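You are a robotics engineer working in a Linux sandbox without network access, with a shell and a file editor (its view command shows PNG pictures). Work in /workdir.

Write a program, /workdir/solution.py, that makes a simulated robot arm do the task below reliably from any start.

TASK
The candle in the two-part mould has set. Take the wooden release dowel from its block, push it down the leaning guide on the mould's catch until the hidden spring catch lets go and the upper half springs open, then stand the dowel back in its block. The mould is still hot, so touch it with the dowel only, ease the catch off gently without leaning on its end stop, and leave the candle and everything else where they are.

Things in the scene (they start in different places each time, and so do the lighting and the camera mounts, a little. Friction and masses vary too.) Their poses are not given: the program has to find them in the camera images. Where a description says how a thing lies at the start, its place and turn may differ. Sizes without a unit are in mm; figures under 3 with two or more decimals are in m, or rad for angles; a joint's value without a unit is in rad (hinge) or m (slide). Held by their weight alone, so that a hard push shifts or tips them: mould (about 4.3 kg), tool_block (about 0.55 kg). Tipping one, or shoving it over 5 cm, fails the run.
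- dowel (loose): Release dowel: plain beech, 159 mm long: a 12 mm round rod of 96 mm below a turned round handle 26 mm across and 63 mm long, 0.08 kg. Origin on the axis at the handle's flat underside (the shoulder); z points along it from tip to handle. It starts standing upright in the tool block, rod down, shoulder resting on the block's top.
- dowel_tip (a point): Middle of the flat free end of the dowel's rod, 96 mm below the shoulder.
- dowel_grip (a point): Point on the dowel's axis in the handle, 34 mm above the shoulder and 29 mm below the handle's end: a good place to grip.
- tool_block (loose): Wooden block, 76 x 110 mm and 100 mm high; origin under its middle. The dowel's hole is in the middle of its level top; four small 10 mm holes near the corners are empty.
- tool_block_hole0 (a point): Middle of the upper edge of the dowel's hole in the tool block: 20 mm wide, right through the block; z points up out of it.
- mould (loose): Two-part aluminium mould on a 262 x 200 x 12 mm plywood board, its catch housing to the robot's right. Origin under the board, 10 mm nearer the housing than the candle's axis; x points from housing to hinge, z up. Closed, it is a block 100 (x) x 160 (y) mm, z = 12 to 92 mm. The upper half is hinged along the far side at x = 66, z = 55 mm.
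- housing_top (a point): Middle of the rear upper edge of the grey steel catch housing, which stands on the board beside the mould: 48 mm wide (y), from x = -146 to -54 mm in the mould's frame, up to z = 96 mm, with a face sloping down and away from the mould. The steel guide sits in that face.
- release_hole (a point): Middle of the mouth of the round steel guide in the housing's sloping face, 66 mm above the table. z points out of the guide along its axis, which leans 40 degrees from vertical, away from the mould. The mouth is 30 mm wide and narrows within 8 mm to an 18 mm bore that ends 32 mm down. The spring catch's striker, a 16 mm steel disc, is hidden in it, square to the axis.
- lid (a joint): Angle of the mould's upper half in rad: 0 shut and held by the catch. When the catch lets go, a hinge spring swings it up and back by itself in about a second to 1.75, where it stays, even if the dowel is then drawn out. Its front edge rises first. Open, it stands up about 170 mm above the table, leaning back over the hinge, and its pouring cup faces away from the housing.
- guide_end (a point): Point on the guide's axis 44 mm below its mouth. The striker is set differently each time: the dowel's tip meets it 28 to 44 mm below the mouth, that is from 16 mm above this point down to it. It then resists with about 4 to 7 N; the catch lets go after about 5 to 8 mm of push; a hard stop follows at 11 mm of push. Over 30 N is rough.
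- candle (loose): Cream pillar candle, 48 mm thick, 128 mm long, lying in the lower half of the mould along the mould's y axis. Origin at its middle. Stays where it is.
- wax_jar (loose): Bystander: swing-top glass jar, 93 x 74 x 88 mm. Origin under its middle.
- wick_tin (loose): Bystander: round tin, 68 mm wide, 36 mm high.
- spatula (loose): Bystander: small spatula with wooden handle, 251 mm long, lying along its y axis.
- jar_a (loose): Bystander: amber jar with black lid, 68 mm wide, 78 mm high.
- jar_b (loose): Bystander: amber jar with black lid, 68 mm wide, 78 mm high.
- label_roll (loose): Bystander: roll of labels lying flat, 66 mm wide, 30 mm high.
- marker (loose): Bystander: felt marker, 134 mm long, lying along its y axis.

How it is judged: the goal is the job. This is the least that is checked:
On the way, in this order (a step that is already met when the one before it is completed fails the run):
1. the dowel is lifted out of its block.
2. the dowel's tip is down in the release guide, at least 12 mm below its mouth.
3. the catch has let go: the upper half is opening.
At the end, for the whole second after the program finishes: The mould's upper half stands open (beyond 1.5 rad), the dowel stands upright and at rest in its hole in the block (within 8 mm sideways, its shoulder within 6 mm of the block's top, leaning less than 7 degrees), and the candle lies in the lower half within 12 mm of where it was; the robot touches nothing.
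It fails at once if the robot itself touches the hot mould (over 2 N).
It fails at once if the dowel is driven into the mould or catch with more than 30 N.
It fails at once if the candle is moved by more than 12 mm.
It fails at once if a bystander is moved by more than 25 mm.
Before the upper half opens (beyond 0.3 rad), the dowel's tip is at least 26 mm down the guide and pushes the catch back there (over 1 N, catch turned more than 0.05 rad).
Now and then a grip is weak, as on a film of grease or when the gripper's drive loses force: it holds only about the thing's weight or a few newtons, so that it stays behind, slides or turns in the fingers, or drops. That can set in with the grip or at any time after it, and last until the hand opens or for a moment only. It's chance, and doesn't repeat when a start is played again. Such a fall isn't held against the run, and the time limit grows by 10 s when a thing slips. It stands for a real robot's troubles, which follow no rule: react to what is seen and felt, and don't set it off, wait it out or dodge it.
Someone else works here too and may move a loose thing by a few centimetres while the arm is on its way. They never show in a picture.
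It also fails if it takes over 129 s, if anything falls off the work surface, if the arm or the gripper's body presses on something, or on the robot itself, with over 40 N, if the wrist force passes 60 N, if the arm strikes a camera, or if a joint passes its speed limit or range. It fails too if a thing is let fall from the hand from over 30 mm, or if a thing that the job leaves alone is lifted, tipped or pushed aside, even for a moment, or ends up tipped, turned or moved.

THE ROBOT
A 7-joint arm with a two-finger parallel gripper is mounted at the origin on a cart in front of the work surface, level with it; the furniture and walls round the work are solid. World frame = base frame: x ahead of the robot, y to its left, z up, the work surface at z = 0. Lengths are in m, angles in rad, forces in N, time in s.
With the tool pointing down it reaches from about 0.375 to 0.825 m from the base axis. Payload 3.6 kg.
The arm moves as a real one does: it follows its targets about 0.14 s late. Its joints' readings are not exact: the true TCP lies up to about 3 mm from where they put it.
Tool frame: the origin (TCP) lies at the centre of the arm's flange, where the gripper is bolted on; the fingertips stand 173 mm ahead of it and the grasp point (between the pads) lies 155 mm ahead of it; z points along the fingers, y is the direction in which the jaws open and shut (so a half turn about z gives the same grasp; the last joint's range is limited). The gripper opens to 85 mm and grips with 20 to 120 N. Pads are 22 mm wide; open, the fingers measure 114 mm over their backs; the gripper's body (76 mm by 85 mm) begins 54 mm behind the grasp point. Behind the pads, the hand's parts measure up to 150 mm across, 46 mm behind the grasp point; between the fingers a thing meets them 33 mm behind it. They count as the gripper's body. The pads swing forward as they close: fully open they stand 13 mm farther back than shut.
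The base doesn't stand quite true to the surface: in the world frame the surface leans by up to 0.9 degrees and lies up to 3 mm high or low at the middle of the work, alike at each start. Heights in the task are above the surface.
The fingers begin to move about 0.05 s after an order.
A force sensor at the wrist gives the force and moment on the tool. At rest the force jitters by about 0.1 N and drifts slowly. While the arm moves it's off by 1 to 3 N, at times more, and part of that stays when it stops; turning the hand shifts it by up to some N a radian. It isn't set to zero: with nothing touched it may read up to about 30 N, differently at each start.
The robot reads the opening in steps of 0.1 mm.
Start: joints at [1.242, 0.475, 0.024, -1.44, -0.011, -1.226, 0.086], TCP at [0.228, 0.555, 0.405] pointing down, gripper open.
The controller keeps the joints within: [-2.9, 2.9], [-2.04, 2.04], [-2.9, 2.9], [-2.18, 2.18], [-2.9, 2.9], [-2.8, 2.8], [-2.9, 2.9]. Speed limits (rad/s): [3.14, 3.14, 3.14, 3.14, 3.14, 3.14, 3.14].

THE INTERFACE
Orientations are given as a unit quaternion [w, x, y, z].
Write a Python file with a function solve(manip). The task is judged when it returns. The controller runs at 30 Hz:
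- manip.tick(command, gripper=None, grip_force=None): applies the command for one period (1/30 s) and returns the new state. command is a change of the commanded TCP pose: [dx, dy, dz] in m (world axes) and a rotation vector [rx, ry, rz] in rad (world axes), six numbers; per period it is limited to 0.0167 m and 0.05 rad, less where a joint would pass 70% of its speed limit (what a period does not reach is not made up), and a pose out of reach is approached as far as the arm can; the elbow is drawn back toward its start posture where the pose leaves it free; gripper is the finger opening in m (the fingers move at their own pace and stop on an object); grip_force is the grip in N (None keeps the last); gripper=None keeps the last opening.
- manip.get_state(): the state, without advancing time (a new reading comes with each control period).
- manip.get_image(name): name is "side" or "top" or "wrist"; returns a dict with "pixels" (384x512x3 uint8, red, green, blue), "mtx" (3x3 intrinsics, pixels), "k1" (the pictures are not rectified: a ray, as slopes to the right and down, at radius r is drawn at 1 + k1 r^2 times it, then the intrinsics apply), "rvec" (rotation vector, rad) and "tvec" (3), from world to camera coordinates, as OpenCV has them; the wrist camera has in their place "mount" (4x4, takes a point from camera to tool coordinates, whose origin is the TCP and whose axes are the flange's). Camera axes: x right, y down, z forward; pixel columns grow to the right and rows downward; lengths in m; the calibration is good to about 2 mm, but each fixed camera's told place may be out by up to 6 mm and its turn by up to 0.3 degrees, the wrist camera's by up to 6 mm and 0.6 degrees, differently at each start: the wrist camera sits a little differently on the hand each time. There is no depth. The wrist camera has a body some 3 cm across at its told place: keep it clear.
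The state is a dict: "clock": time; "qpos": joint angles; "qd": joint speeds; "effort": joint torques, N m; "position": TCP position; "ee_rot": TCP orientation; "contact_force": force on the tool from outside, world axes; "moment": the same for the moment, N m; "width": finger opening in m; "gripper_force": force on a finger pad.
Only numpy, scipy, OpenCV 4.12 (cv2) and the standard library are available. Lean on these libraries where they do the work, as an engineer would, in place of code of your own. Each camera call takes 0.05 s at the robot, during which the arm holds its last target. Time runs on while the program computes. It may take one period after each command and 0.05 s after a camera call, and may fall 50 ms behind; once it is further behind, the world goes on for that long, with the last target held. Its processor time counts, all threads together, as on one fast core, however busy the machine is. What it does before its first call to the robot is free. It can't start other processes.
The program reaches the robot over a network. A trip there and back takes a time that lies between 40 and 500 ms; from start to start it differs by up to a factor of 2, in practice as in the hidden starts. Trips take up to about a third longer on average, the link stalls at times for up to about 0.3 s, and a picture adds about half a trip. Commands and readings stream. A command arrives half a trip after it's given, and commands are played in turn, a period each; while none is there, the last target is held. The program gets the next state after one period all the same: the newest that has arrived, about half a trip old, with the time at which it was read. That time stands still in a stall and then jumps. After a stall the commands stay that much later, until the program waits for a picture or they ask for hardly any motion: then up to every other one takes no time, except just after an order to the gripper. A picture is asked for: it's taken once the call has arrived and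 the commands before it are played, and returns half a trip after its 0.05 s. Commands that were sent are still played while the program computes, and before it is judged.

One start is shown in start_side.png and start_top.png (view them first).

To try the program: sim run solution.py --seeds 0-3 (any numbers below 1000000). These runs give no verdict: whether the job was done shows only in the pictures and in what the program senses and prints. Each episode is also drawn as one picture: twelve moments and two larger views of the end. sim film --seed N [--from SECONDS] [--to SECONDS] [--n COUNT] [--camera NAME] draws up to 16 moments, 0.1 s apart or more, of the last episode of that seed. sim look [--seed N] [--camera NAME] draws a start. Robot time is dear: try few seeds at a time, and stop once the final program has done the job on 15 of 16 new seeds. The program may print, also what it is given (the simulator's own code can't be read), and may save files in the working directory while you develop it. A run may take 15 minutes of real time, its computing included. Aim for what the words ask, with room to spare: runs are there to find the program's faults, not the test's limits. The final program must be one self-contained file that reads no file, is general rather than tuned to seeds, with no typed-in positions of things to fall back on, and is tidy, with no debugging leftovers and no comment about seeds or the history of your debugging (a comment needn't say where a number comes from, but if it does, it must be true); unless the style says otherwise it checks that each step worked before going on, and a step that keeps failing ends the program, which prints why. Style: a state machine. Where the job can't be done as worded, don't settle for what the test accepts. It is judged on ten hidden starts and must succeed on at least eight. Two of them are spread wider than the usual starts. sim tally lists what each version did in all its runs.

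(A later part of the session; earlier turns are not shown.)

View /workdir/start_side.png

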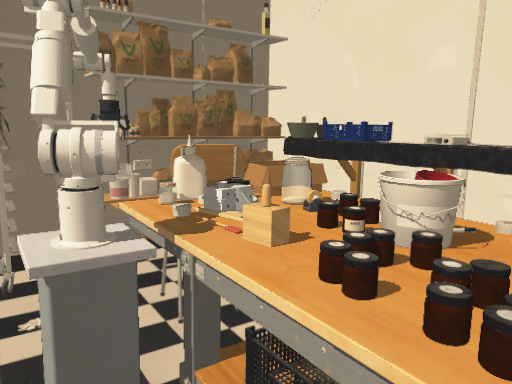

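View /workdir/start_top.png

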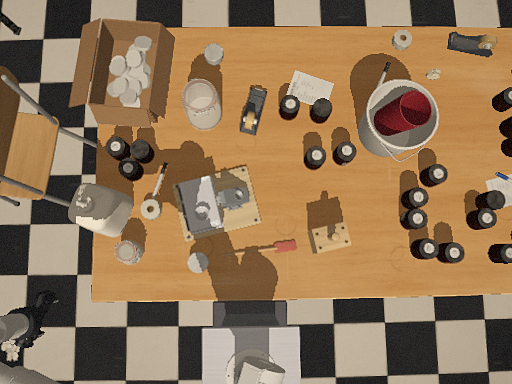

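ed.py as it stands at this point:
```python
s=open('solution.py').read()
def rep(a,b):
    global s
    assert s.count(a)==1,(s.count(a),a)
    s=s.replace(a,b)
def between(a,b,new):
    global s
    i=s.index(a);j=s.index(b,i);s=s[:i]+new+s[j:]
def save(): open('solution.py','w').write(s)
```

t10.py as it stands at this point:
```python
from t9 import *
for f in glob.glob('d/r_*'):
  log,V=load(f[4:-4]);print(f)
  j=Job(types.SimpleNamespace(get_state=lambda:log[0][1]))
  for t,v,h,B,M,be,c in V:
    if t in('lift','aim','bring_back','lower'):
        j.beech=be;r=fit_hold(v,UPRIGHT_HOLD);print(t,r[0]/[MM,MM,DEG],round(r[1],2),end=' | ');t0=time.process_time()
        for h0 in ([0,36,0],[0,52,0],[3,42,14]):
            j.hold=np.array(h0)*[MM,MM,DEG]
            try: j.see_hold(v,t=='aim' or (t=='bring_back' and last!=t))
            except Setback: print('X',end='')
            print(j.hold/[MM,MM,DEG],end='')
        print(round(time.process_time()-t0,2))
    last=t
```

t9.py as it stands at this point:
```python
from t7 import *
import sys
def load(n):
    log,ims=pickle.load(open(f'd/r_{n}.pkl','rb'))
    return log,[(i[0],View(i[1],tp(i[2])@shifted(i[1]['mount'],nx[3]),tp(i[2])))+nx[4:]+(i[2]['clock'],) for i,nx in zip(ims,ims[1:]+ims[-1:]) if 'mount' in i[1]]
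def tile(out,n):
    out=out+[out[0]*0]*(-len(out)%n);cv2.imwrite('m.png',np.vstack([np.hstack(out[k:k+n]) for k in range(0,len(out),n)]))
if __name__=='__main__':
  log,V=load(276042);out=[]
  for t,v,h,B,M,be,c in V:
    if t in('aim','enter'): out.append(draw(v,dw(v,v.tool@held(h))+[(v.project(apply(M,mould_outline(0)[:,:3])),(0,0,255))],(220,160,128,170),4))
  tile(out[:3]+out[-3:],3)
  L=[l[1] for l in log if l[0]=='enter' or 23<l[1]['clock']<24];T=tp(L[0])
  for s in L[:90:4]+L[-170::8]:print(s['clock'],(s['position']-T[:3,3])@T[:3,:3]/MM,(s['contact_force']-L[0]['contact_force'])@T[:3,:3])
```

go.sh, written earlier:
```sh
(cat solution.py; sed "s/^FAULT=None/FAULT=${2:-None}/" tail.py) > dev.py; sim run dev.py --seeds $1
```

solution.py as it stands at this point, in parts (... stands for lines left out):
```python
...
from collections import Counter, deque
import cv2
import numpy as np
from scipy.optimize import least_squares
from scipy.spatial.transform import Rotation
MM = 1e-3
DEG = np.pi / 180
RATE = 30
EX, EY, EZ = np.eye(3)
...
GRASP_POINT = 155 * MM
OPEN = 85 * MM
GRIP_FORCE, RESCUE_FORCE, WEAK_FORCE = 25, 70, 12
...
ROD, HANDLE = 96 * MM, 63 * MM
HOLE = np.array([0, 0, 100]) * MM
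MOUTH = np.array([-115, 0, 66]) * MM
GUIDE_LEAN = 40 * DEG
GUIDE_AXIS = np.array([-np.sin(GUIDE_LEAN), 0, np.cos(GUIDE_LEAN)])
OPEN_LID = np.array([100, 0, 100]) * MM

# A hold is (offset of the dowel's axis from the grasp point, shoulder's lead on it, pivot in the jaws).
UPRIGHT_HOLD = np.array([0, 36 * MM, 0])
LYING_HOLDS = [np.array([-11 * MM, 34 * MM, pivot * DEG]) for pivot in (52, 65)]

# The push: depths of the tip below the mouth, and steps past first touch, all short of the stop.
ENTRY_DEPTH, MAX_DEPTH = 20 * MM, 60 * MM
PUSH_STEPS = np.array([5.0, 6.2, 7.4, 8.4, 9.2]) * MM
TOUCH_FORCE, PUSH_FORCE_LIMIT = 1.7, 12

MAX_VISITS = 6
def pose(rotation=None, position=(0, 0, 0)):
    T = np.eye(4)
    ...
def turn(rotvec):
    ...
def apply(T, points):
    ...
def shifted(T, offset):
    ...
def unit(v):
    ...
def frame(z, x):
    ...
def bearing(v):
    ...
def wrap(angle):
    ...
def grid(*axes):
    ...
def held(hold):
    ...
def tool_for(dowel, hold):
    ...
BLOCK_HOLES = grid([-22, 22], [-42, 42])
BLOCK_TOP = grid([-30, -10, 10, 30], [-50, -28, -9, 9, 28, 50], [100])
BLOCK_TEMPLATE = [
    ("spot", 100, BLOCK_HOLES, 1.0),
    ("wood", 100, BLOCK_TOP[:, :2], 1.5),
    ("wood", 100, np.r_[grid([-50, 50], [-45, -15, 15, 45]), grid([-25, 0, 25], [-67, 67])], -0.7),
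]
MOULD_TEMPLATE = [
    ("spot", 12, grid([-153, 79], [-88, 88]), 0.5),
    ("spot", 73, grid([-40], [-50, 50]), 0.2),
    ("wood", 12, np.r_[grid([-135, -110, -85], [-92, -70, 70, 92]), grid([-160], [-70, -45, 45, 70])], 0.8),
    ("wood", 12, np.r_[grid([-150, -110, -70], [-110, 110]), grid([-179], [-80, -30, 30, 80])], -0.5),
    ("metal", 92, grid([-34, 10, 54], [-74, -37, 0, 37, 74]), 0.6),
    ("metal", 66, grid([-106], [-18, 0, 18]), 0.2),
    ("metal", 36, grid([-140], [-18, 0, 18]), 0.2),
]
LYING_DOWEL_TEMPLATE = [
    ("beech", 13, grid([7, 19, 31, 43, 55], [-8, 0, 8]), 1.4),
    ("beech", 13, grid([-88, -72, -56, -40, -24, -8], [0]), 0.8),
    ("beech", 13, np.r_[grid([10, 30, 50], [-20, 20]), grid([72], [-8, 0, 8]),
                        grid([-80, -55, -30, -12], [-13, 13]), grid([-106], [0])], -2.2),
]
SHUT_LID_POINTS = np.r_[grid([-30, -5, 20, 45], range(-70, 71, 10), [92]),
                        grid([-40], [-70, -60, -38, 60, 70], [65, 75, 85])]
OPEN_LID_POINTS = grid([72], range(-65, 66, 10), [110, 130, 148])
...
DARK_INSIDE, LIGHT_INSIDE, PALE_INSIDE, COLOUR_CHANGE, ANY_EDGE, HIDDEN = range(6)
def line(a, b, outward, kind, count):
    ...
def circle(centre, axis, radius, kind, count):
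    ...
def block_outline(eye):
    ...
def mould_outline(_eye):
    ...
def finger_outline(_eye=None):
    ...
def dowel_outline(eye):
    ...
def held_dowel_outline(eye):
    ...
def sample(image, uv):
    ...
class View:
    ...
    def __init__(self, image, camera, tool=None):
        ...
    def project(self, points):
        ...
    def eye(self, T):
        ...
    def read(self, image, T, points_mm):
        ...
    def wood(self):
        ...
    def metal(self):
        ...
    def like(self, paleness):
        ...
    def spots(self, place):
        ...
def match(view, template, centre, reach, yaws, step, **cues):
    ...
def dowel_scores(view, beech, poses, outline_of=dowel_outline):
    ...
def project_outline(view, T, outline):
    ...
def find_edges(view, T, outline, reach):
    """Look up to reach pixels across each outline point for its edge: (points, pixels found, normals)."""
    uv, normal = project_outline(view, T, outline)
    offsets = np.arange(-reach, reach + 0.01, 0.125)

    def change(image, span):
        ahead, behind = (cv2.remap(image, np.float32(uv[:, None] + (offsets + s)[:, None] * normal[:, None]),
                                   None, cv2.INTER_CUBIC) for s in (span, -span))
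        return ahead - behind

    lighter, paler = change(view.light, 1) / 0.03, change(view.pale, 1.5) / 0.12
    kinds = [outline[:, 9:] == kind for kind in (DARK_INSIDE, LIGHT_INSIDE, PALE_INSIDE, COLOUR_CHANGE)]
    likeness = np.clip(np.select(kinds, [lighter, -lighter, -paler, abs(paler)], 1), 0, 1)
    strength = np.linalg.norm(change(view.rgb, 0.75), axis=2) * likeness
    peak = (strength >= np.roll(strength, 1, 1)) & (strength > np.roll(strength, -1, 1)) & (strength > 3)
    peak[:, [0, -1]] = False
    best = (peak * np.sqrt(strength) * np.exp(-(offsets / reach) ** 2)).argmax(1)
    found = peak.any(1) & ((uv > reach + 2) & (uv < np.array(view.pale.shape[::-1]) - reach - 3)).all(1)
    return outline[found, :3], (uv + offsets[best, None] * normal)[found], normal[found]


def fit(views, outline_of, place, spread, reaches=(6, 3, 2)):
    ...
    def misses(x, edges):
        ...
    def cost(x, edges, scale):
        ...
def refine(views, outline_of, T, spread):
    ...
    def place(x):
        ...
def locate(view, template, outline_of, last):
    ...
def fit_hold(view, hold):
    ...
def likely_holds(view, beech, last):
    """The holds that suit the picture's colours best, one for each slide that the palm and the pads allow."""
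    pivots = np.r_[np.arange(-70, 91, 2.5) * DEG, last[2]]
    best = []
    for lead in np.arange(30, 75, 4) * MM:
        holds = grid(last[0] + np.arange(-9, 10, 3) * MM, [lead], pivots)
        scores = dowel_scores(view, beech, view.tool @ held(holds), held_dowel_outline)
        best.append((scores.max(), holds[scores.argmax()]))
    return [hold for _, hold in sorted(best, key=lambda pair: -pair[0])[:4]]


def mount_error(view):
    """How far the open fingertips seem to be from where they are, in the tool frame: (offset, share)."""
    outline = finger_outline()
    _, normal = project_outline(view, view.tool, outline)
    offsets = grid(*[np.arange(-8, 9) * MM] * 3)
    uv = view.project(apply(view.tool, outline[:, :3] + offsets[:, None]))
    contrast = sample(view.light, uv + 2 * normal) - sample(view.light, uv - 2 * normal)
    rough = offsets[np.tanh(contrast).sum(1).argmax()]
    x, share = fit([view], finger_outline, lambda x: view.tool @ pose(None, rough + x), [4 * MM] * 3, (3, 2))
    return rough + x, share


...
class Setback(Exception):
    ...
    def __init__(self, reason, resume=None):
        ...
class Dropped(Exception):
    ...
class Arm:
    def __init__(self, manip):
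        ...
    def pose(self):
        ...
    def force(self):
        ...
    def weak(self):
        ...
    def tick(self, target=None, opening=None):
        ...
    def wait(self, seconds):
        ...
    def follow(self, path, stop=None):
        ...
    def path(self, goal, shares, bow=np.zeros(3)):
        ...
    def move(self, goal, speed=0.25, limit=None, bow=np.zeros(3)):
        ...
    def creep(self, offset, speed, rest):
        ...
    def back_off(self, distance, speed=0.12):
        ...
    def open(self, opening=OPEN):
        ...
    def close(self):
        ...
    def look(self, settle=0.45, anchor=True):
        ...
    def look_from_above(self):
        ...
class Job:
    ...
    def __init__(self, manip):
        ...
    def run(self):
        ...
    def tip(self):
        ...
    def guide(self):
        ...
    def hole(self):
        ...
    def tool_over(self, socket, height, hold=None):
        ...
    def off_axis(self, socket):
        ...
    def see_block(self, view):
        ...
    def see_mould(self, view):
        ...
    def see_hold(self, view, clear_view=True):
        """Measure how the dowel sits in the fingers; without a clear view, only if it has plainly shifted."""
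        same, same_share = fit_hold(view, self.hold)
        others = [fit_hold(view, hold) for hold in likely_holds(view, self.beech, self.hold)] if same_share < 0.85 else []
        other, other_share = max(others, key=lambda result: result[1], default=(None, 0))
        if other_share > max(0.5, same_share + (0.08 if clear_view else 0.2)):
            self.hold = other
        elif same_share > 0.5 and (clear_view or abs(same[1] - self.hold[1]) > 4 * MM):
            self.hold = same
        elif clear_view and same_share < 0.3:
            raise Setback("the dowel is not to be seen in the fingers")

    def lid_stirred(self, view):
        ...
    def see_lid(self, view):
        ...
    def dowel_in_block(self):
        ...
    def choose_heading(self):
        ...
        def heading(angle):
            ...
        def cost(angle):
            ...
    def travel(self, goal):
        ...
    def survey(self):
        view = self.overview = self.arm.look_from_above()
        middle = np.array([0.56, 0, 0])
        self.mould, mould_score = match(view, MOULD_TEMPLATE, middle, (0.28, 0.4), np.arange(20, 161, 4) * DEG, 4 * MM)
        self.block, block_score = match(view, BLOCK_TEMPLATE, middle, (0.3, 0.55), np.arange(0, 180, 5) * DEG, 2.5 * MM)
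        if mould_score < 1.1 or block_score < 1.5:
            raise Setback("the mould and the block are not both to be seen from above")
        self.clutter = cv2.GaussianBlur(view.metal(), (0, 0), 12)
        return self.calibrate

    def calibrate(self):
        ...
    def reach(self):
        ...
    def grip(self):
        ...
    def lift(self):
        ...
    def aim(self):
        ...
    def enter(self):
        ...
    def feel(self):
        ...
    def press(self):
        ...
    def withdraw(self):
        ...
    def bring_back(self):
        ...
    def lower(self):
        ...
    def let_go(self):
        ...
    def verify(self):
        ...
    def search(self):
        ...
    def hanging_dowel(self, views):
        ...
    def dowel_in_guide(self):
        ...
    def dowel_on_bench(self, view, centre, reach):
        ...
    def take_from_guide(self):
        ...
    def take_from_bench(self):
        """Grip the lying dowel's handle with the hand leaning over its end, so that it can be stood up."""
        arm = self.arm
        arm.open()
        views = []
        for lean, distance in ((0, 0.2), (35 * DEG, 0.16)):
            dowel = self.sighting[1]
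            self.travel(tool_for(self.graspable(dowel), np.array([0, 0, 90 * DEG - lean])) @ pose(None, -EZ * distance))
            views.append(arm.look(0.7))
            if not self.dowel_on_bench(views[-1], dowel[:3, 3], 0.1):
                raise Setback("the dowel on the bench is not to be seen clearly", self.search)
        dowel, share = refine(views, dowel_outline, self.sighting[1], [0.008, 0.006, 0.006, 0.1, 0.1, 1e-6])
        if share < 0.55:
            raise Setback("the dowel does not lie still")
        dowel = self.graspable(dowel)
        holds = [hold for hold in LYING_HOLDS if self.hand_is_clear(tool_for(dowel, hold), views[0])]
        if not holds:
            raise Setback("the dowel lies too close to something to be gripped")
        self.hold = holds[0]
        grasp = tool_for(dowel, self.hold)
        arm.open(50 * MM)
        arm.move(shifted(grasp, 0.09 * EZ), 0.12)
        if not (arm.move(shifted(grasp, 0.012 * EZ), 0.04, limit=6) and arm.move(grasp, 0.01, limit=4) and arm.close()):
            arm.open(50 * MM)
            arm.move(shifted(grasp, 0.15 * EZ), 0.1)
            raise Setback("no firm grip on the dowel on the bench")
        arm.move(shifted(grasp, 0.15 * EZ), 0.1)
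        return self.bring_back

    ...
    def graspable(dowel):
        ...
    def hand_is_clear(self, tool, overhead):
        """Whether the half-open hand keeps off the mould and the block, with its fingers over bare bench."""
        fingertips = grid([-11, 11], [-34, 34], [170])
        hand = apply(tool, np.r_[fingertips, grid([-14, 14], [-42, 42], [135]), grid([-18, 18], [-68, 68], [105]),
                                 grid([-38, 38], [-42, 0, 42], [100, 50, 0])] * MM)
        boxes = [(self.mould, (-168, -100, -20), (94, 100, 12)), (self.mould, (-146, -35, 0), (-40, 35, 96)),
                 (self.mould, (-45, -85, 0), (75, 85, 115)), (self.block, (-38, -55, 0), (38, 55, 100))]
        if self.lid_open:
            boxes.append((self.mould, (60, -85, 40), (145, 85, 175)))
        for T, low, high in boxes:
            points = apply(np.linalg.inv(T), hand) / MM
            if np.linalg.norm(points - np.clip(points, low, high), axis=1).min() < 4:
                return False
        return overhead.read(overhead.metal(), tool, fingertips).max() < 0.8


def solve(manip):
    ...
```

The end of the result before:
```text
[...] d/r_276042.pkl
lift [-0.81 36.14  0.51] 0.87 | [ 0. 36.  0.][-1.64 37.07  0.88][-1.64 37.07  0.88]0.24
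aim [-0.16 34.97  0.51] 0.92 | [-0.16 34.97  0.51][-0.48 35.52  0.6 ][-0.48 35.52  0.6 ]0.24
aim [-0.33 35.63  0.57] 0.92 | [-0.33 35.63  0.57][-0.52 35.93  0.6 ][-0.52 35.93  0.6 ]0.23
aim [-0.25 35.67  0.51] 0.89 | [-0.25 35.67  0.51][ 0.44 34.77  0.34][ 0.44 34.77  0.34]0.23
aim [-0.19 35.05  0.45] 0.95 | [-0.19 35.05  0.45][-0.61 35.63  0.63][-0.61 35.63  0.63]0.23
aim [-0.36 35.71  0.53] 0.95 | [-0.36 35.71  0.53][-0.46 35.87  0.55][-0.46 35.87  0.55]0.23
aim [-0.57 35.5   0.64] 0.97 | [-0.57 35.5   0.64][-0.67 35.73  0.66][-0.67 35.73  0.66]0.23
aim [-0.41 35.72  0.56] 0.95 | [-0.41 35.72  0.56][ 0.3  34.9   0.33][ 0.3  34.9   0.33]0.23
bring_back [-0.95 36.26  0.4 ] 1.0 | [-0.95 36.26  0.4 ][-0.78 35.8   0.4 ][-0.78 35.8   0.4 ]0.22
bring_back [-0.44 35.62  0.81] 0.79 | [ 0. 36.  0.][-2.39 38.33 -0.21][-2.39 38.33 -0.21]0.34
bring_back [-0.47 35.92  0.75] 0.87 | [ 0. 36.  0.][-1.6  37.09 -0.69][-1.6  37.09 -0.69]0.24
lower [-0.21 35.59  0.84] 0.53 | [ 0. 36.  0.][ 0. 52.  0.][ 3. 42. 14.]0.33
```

```bash
cd /workdir; python3 - <<'E'
from ed import *
rep("-paler, abs(paler)]","-paler, 0.3 + abs(paler)]")
between('    """The holds that suit','def mount_error','''    """Holds worth trying: plain slides from the last one, and those that suit the picture's colours best."""
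    pivots = np.r_[np.arange(-70, 91, 2.5) * DEG, last[2]]
    leads = np.arange(30, 75, 4) * MM
    best = []
    for lead in leads:
        holds = grid(last[0] + np.arange(-9, 10, 3) * MM, [lead], pivots)
        scores = dowel_scores(view, beech, view.tool @ held(holds), held_dowel_outline)
        best.append((scores.max(), holds[scores.argmax()]))
    best.sort(key=lambda pair: -pair[0])
    return [*grid([last[0]], leads[::2], [last[2]]), *(hold for _, hold in best[:3])]


''')
rep("elif same_share > 0.5 and (clear_view or abs(same[1] - self.hold[1]) > 4 * MM):","elif same_share > 0.5 and (clear_view or same[1] > self.hold[1] + 3 * MM):")
rep("max(0.5, same_share + (0.08 if clear_view else 0.2))","max(0.55, same_share + (0.08 if clear_view else 0.15))")
save()
E
python3 t10.py | grep -v '^aim'; sh go.sh 5 "('aim',45,.04,15)"; sh go.sh 6 "('withdraw',3,.035,45)"
```

```text
d/r_800849.pkl
lift [ 0.16 37.16 -0.27] 0.89 | [ 0. 36.  0.][ 0.12 37.18 -0.45][ 0.12 37.18 -0.45]0.31
bring_back [-0.12 37.07 -0.14] 0.92 | [-0.12 37.07 -0.14][-1.39 38.77  0.3 ][-1.39 38.77  0.3 ]0.29
bring_back [ 0.53 36.49 -0.06] 0.72 | [ 0. 36.  0.][ 0.01 37.41 -0.02][ 3. 42. 14.]0.45
bring_back [ 0.1  37.05 -0.29] 0.83 | [ 0. 36.  0.][-0.09 37.44 -0.33][ 1.28 35.38 -2.  ]0.44
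lower [ 0.21 37.35  0.72] 0.55 | [ 0. 36.  0.][-0.15 37.63  0.85][ 3. 42. 14.]0.44
d/r_406435.pkl
lift [ 0.52 34.99  1.01] 0.81 | [ 0. 36.  0.][ 0.19 35.32 -0.33][ 0.19 35.32 -0.33]0.44
bring_back [ 0.09 35.39  0.4 ] 0.89 | [ 0.09 35.39  0.4 ][-0.13 35.71  0.45][-0.08 35.58  0.45]0.31
bring_back [ 0.05 35.49  0.69] 0.72 | [ 0. 36.  0.][ 1.38 27.82  1.2 ][ 3. 42. 14.]0.45
lower [-0.12 36.37  2.27] 0.42 | [ 0. 36.  0.][ 0. 52.  0.][ -6.38  37.72 -22.11]0.45
d/r_276042.pkl
lift [-0.87 36.25  0.71] 1.0 | [ 0. 36.  0.][-0.96 36.35  0.76][-1.63 37.11  0.91]0.31
bring_back [-0.86 36.16  0.37] 1.0 | [-0.86 36.16  0.37][-1.02 36.44  0.56][-0.79 35.8   0.37]0.31
bring_back [-0.58 35.79  0.78] 0.87 | [ 0. 36.  0.][-0.73 36.53  0.7 ][-1.49 36.77 -0.09]0.31
bring_back [-0.56 36.    0.7 ] 0.89 | [ 0. 36.  0.][-0.75 36.25  0.78][-1.34 36.83  0.01]0.32
lower [-0.33 35.68  1.05] 0.5 | [ 0. 36.  0.][ 0. 52.  0.][ 3. 42. 14.]0.45
seed 5: stopped at 38.96 s: the arm or the gripper's body pressed on something with over 40 N (gripper body/arm wrist3 on bucket_c8) (38.96 s, 0.45 s of it while the program computed)
  peaks (forces smoothed over 0.04 s; joint_speed as a share of its limit): {'wrist_N': 42.56, 'joint_speed': 0.68}
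  printed:
    0.0 survey F0 
    6.1 calibrate F4  head3 mount[3.9 2.1 0.9]q0.92 [ 379.2 -408.2    7.3]q0.97
    11.3 reach F1  off1.1 [ 379.8 -408.5    7.5]q1.00 off0.8 [ 379.7 -408.6    7.3]q0.78 off0.2
    12.7 grip F1 
    15.0 lift F3  H[ 0. 36.  0.]
    18.7 aim F4 WEAK18 off224.4 FAULT
    aim: the dowel slipped out of the fingers
    26.0 search F6  hang0.14 bench True [ 619.8 -327.    15.4][ 64.5 -75.7  10.1]
    38.7 take_from_bench F6  bench True [ 614.6 -332.9   14.8][ 63.6 -76.6   9.2] bench True [ 613.6 -332.2   15.7][ 62.6 -77.5   8.4] clear True clear True
    d/r_767058.pkl qmax [1.2 1.3 1.2 1.8 0.9 2.2 2.7]
seed 5 drawn, picture: /workdir/pics/film_12_5.png
1 run
seed 6: ran (87.03 s, 1.05 s of it while the program computed)
  peaks (forces smoothed over 0.04 s; joint_speed as a share of its limit): {'wrist_N': 7.32, 'joint_speed': 0.37}
  printed:
    0.0 survey F0 
    5.9 calibrate F4  head5 mount[-0.4  2.6 -5.2]q1.00 [ 612.  -285.5    4.8]q1.00
    10.9 reach F1  off8.6 [ 613.4 -285.8    6.1]q1.00 off1.3 [ 612.7 -285.9    3.6]q0.90 off0.4
    13.3 grip F1 
    grip: no firm grip on the handle
    18.4 reach F1  off0.8 [ 612.7 -285.6    4.1]q1.00 off0.9 [ 613.1 -285.7    4. ]q0.91 off0.6
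    19.7 grip F3 
    21.9 lift F4  H[ 0. 36.  0.]
    30.2 aim F6 WEAK1 off148.7 [554.1  80.3   1. ]q0.95 H[ 0.1 36.1 -0.1] [554.6  79.6   1. ]q0.94 H[ 0.2 35.9  0. ] off2.0 [554.3  79.    0.8]q0.94 H[ 0.3 35.8  0. ] off0.3
    35.6 enter F1  tip[ -0.2  -0.4 -20.5]
    38.1 feel F4  tip[ -0.1  -0.9 -27.5]
    45.1 press F4  tip[ -0.7  -0.7 -26.1] push 6.3
    47.1 withdraw F1 WEAK43 FAULT
    47.4 bring_back F1 WEAK8 head5
    bring_back: the dowel slipped out of the fingers
    51.9 search F2  hang0.90
    63.0 take_from_guide F5  hang0.71 H[ 0. 36.  0.]
    64.7 aim F1  off8.6 [554.4  79.4   0.8]q0.78 H[ 0.6 35.1  2.5]
    71.0 bring_back F2  head5 [ 612.7 -283.8    3.9]q1.00 H[ 0.8 34.9  3.6] [ 612.4 -285.1    3.5]q0.92 H[ 0.8 34.9  3.6] off1.5
    80.6 lower F6  H[ 0.8 34.9  3.6] tip[  0.    0.  -93.8]
    82.1 let_go F6 
    85.3 verify F3  [ 614.1 -285.7    2.3]q0.85
    Done: the mould is open and the dowel stands in its block.
    d/r_197083.pkl qmax [1.2 0.8 0.4 1.8 0.4 1.8 0.6]
seed 6 drawn, picture: /workdir/pics/film_13_6.png
1 run
```

View /workdir/pics/film_12_5.png

View /workdir/pics/film_13_6.png

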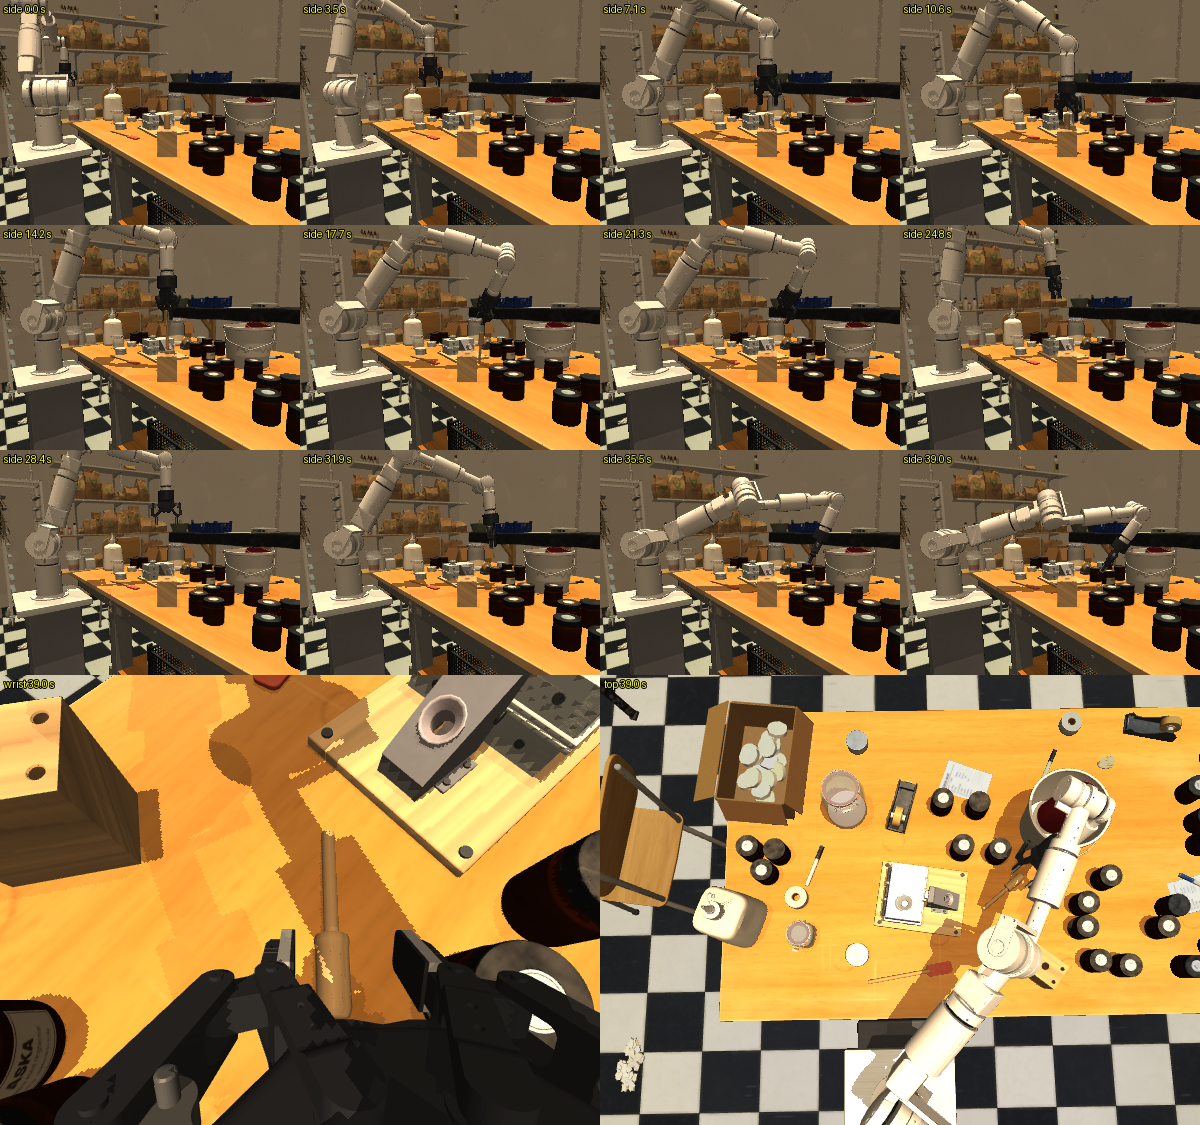

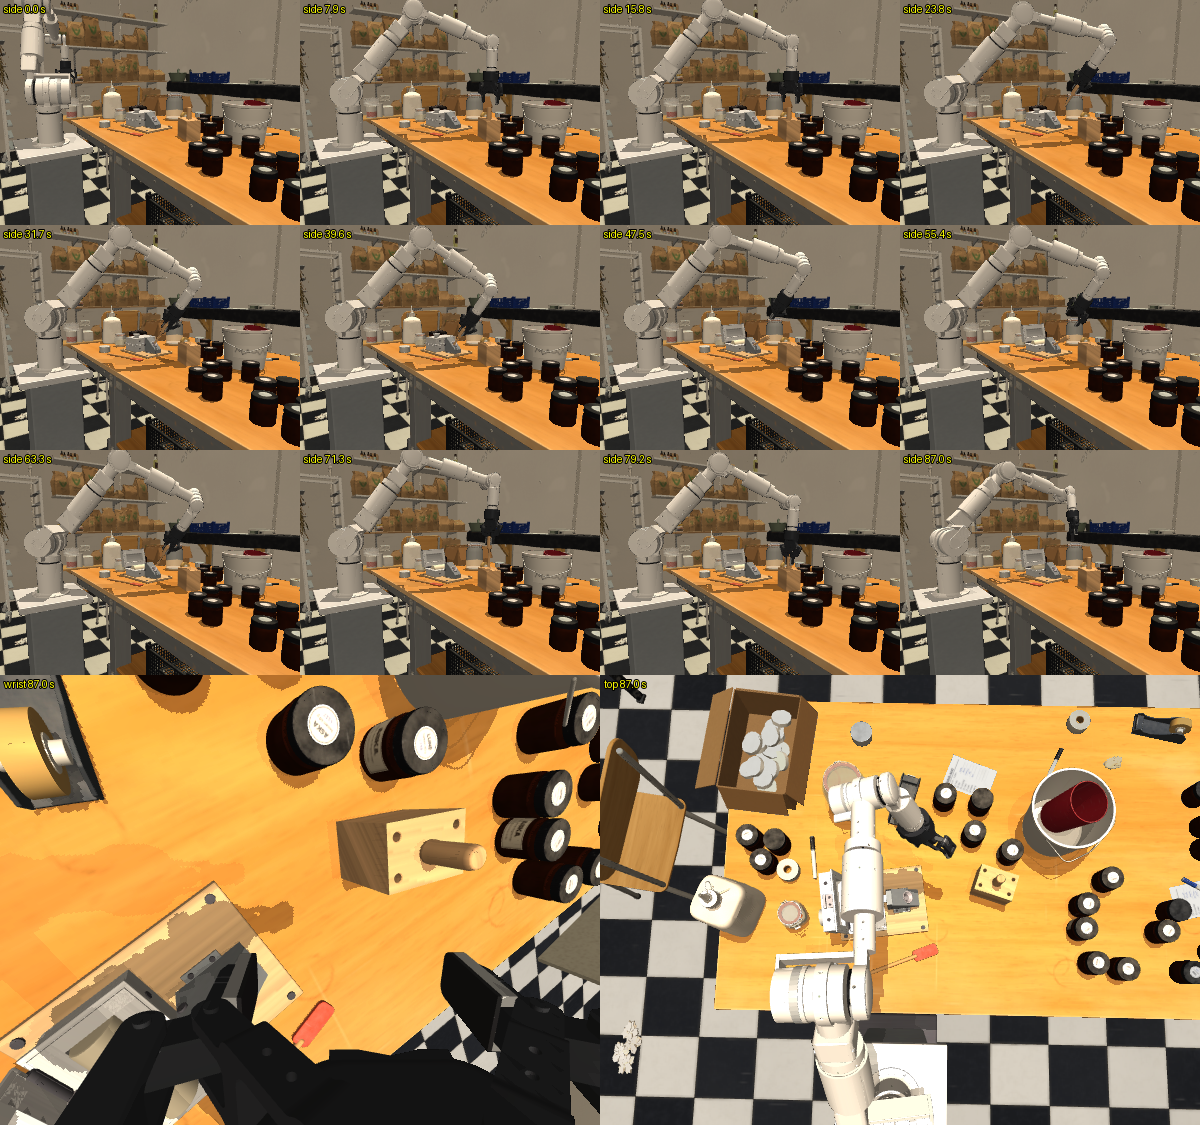

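```bash
cd /workdir; python3 - <<'E'
from ed import *
rep("LYING_HOLDS = [np.array([-11 * MM, 34 * MM, pivot * DEG]) for pivot in (52, 65)]","LYING_HOLDS = np.array([[-11, 34, 52], [-10.5, 36, 65], [-9.5, 38, 78]]) * [MM, MM, DEG]")
rep("cv2.GaussianBlur(view.metal(), (0, 0), 12)","cv2.GaussianBlur(np.maximum(view.metal(), view.pale < -0.15), (0, 0), 12)")
rep("((0, 0.2), (35 * DEG, 0.16))","((0, 0.2), (25 * DEG, 0.2))")
between('        """Whether the half-open','        fingertips =','''        """Whether the half-open hand can be there: within reach, off everything, its fingers over bare bench."""
''')
rep('''        return overhead.read(overhead.metal(), tool, fingertips).max() < 0.8
''','''        wrist = apply(tool, grid([-45, 45], [-35, 35], [50, 0, -50]) * MM)
        off_mould = np.hypot(*(wrist - self.mould[:3, 3])[:, :2].T) > 0.12
        over_bulky_thing = (sample(self.clutter, self.overview.project(wrist)) > 0.5) & off_mould
        return (not over_bulky_thing.any() and 0.3 < np.hypot(*apply(tool, -0.1 * EZ)[:2]) < 0.85
                and overhead.read(overhead.metal(), tool, fingertips).max() < 0.8)
''')
save()
E
python3 - <<'E'
from t9 import *
log,ims=pickle.load(open('d/r_767058.pkl','rb'));_,V=load(767058)
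j=Job(types.SimpleNamespace(get_state=lambda:ims[0][2],get_image=lambda n:ims[0][1]));j.survey()
D=j.graspable(pose(frame(np.array([62.6,-77.5,8.4]),EZ),[.6136,-.3322,.0157]))
print([j.hand_is_clear(tool_for(D,h),V[-2][1]) for h in LYING_HOLDS])
E
sh go.sh 7 "('aim',30,.04,15)"; sh go.sh 8 "('bring_back',75,.04,15)"
```

```text
[False, False, False]
seed 7: ran (117.32 s, 1.09 s of it while the program computed)
  peaks (forces smoothed over 0.04 s; joint_speed as a share of its limit): {'wrist_N': 8.13, 'joint_speed': 0.47}
  printed:
    0.0 survey F0 
    5.3 calibrate F4  head-5 mount[-0.1 -1.  -3. ]q1.00 [ 426.6 -297.3    4.9]q0.98
    9.9 reach F1  off5.3 [ 427.2 -297.5    5.3]q0.94 off1.1 [ 427.1 -297.4    5.1]q0.86 off0.1
    11.2 grip F2 
    13.3 lift F4  H[ 0. 36.  0.]
    15.7 aim F2 WEAK23 off234.6 FAULT
    aim: the dowel slipped out of the fingers
    22.3 search F8  hang0.16 bench True [ 615.1 -163.3   14.4][96.7 24.5  6.8]
    39.2 take_from_bench F4  bench True [ 616.9 -166.3   14.4][96.4 25.   9.3] bench True [ 617.  -165.9   15.6][96.5 25.2  6.7] clear True clear True clear True
    50.5 bring_back F5  head5 [ 428.5 -292.7    4.1]q0.61 H[-12.2  34.8  52.8] [ 426.6 -295.2    5. ]q0.72 H[-12.2  34.8  52.8] off1.6 [ 426.6 -295.1    5.4]q0.69 H[-12.2  34.8  52.8] off0.3
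    61.0 lower F7  H[-12.2  34.8  52.8] tip[ -0.3  -0.2 -96.6]
    62.4 let_go F8 
    70.2 reach F3  off93.0 head-5 [ 426.9 -297.4    4.9]q0.99 [ 426.8 -297.5    4.5]q0.95 off0.1 [ 426.6 -297.5    4.1]q0.85 off0.2
    71.4 grip F4 
    73.4 lift F6  H[ 0. 36.  0.]
    79.5 aim F3  off235.1 [551.2 104.2  -1.3]q0.93 H[ 1.4 35.2  0.1] [551.4 105.2  -1.4]q0.94 H[ 1.9 34.4  0. ] off0.8
    84.8 enter F1  tip[ -0.1  -0.2 -19.9]
    87.6 feel F4  tip[ -0.   -0.8 -28.3]
    94.0 press F4  tip[ -0.6  -0.  -27.3] push 6.0
    95.9 withdraw F1 
    101.4 bring_back F3  head-5 [ 426.6 -296.4    4.4]q0.99 H[ 1.9 34.4 -0.1] [ 427.4 -297.4    4.8]q0.91 H[ 1.9 34.4 -0.1] off1.1
    111.2 lower F8  H[ 1.9 34.4 -0.1] tip[  0.4  -0.2 -94.9]
    112.7 let_go F8 
    115.7 verify F4  [ 428.3 -297.7    5.1]q0.83
    Done: the mould is open and the dowel stands in its block.
    d/r_597327.pkl qmax [1.2 1.2 0.4 1.8 0.5 2.1 2.8]
seed 7 drawn, picture: /workdir/pics/film_14_7.png
1 run
seed 8: ran (50.79 s, 0.53 s of it while the program computed)
  peaks (forces smoothed over 0.04 s; joint_speed as a share of its limit): {'wrist_N': 5.78, 'joint_speed': 0.43}
  printed:
    0.0 survey F0 
    4.0 calibrate F5  head4 mount[-1.6 -1.2 -2.9]q1.00 [481.1 212.8  -2.6]q1.00
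    9.0 reach F2  off1.9 [482.2 213.6  -2.1]q0.98 off1.8 [481.8 213.3  -3.6]q0.88 off0.2
    10.2 grip F1 
    12.5 lift F3  H[ 0. 36.  0.]
    22.1 aim F3  off317.2 [477.  -26.5   1.1]q0.93 H[-0.6 36.8  0.2] [476.4 -28.1   0.9]q0.93 H[-0.7 36.8  0.3] off2.5 [476.5 -28.1   0.8]q0.96 H[-0.9 37.1  0.5] off0.4
    27.4 enter F1  tip[  0.1  -0.3 -20.3]
    32.0 feel F3  tip[  0.1  -0.5 -36.2]
    38.7 press F4  tip[  0.    0.4 -34.6] push 6.0
    40.8 withdraw F1 
    44.5 bring_back F4 WEAK23 head4 FAULT
    bring_back: the dowel slipped out of the fingers
    49.1 search F3  [482.  212.8  -4.9]q0.91
    Done: the mould is open and the dowel stands in its block.
    d/r_614016.pkl qmax [1.2 0.9 0.4 1.8 0.4 2.  0.8]
seed 8 drawn, picture: /workdir/pics/film_15_8.png
1 run
```

View /workdir/pics/film_15_8.png

View /workdir/pics/film_14_7.png

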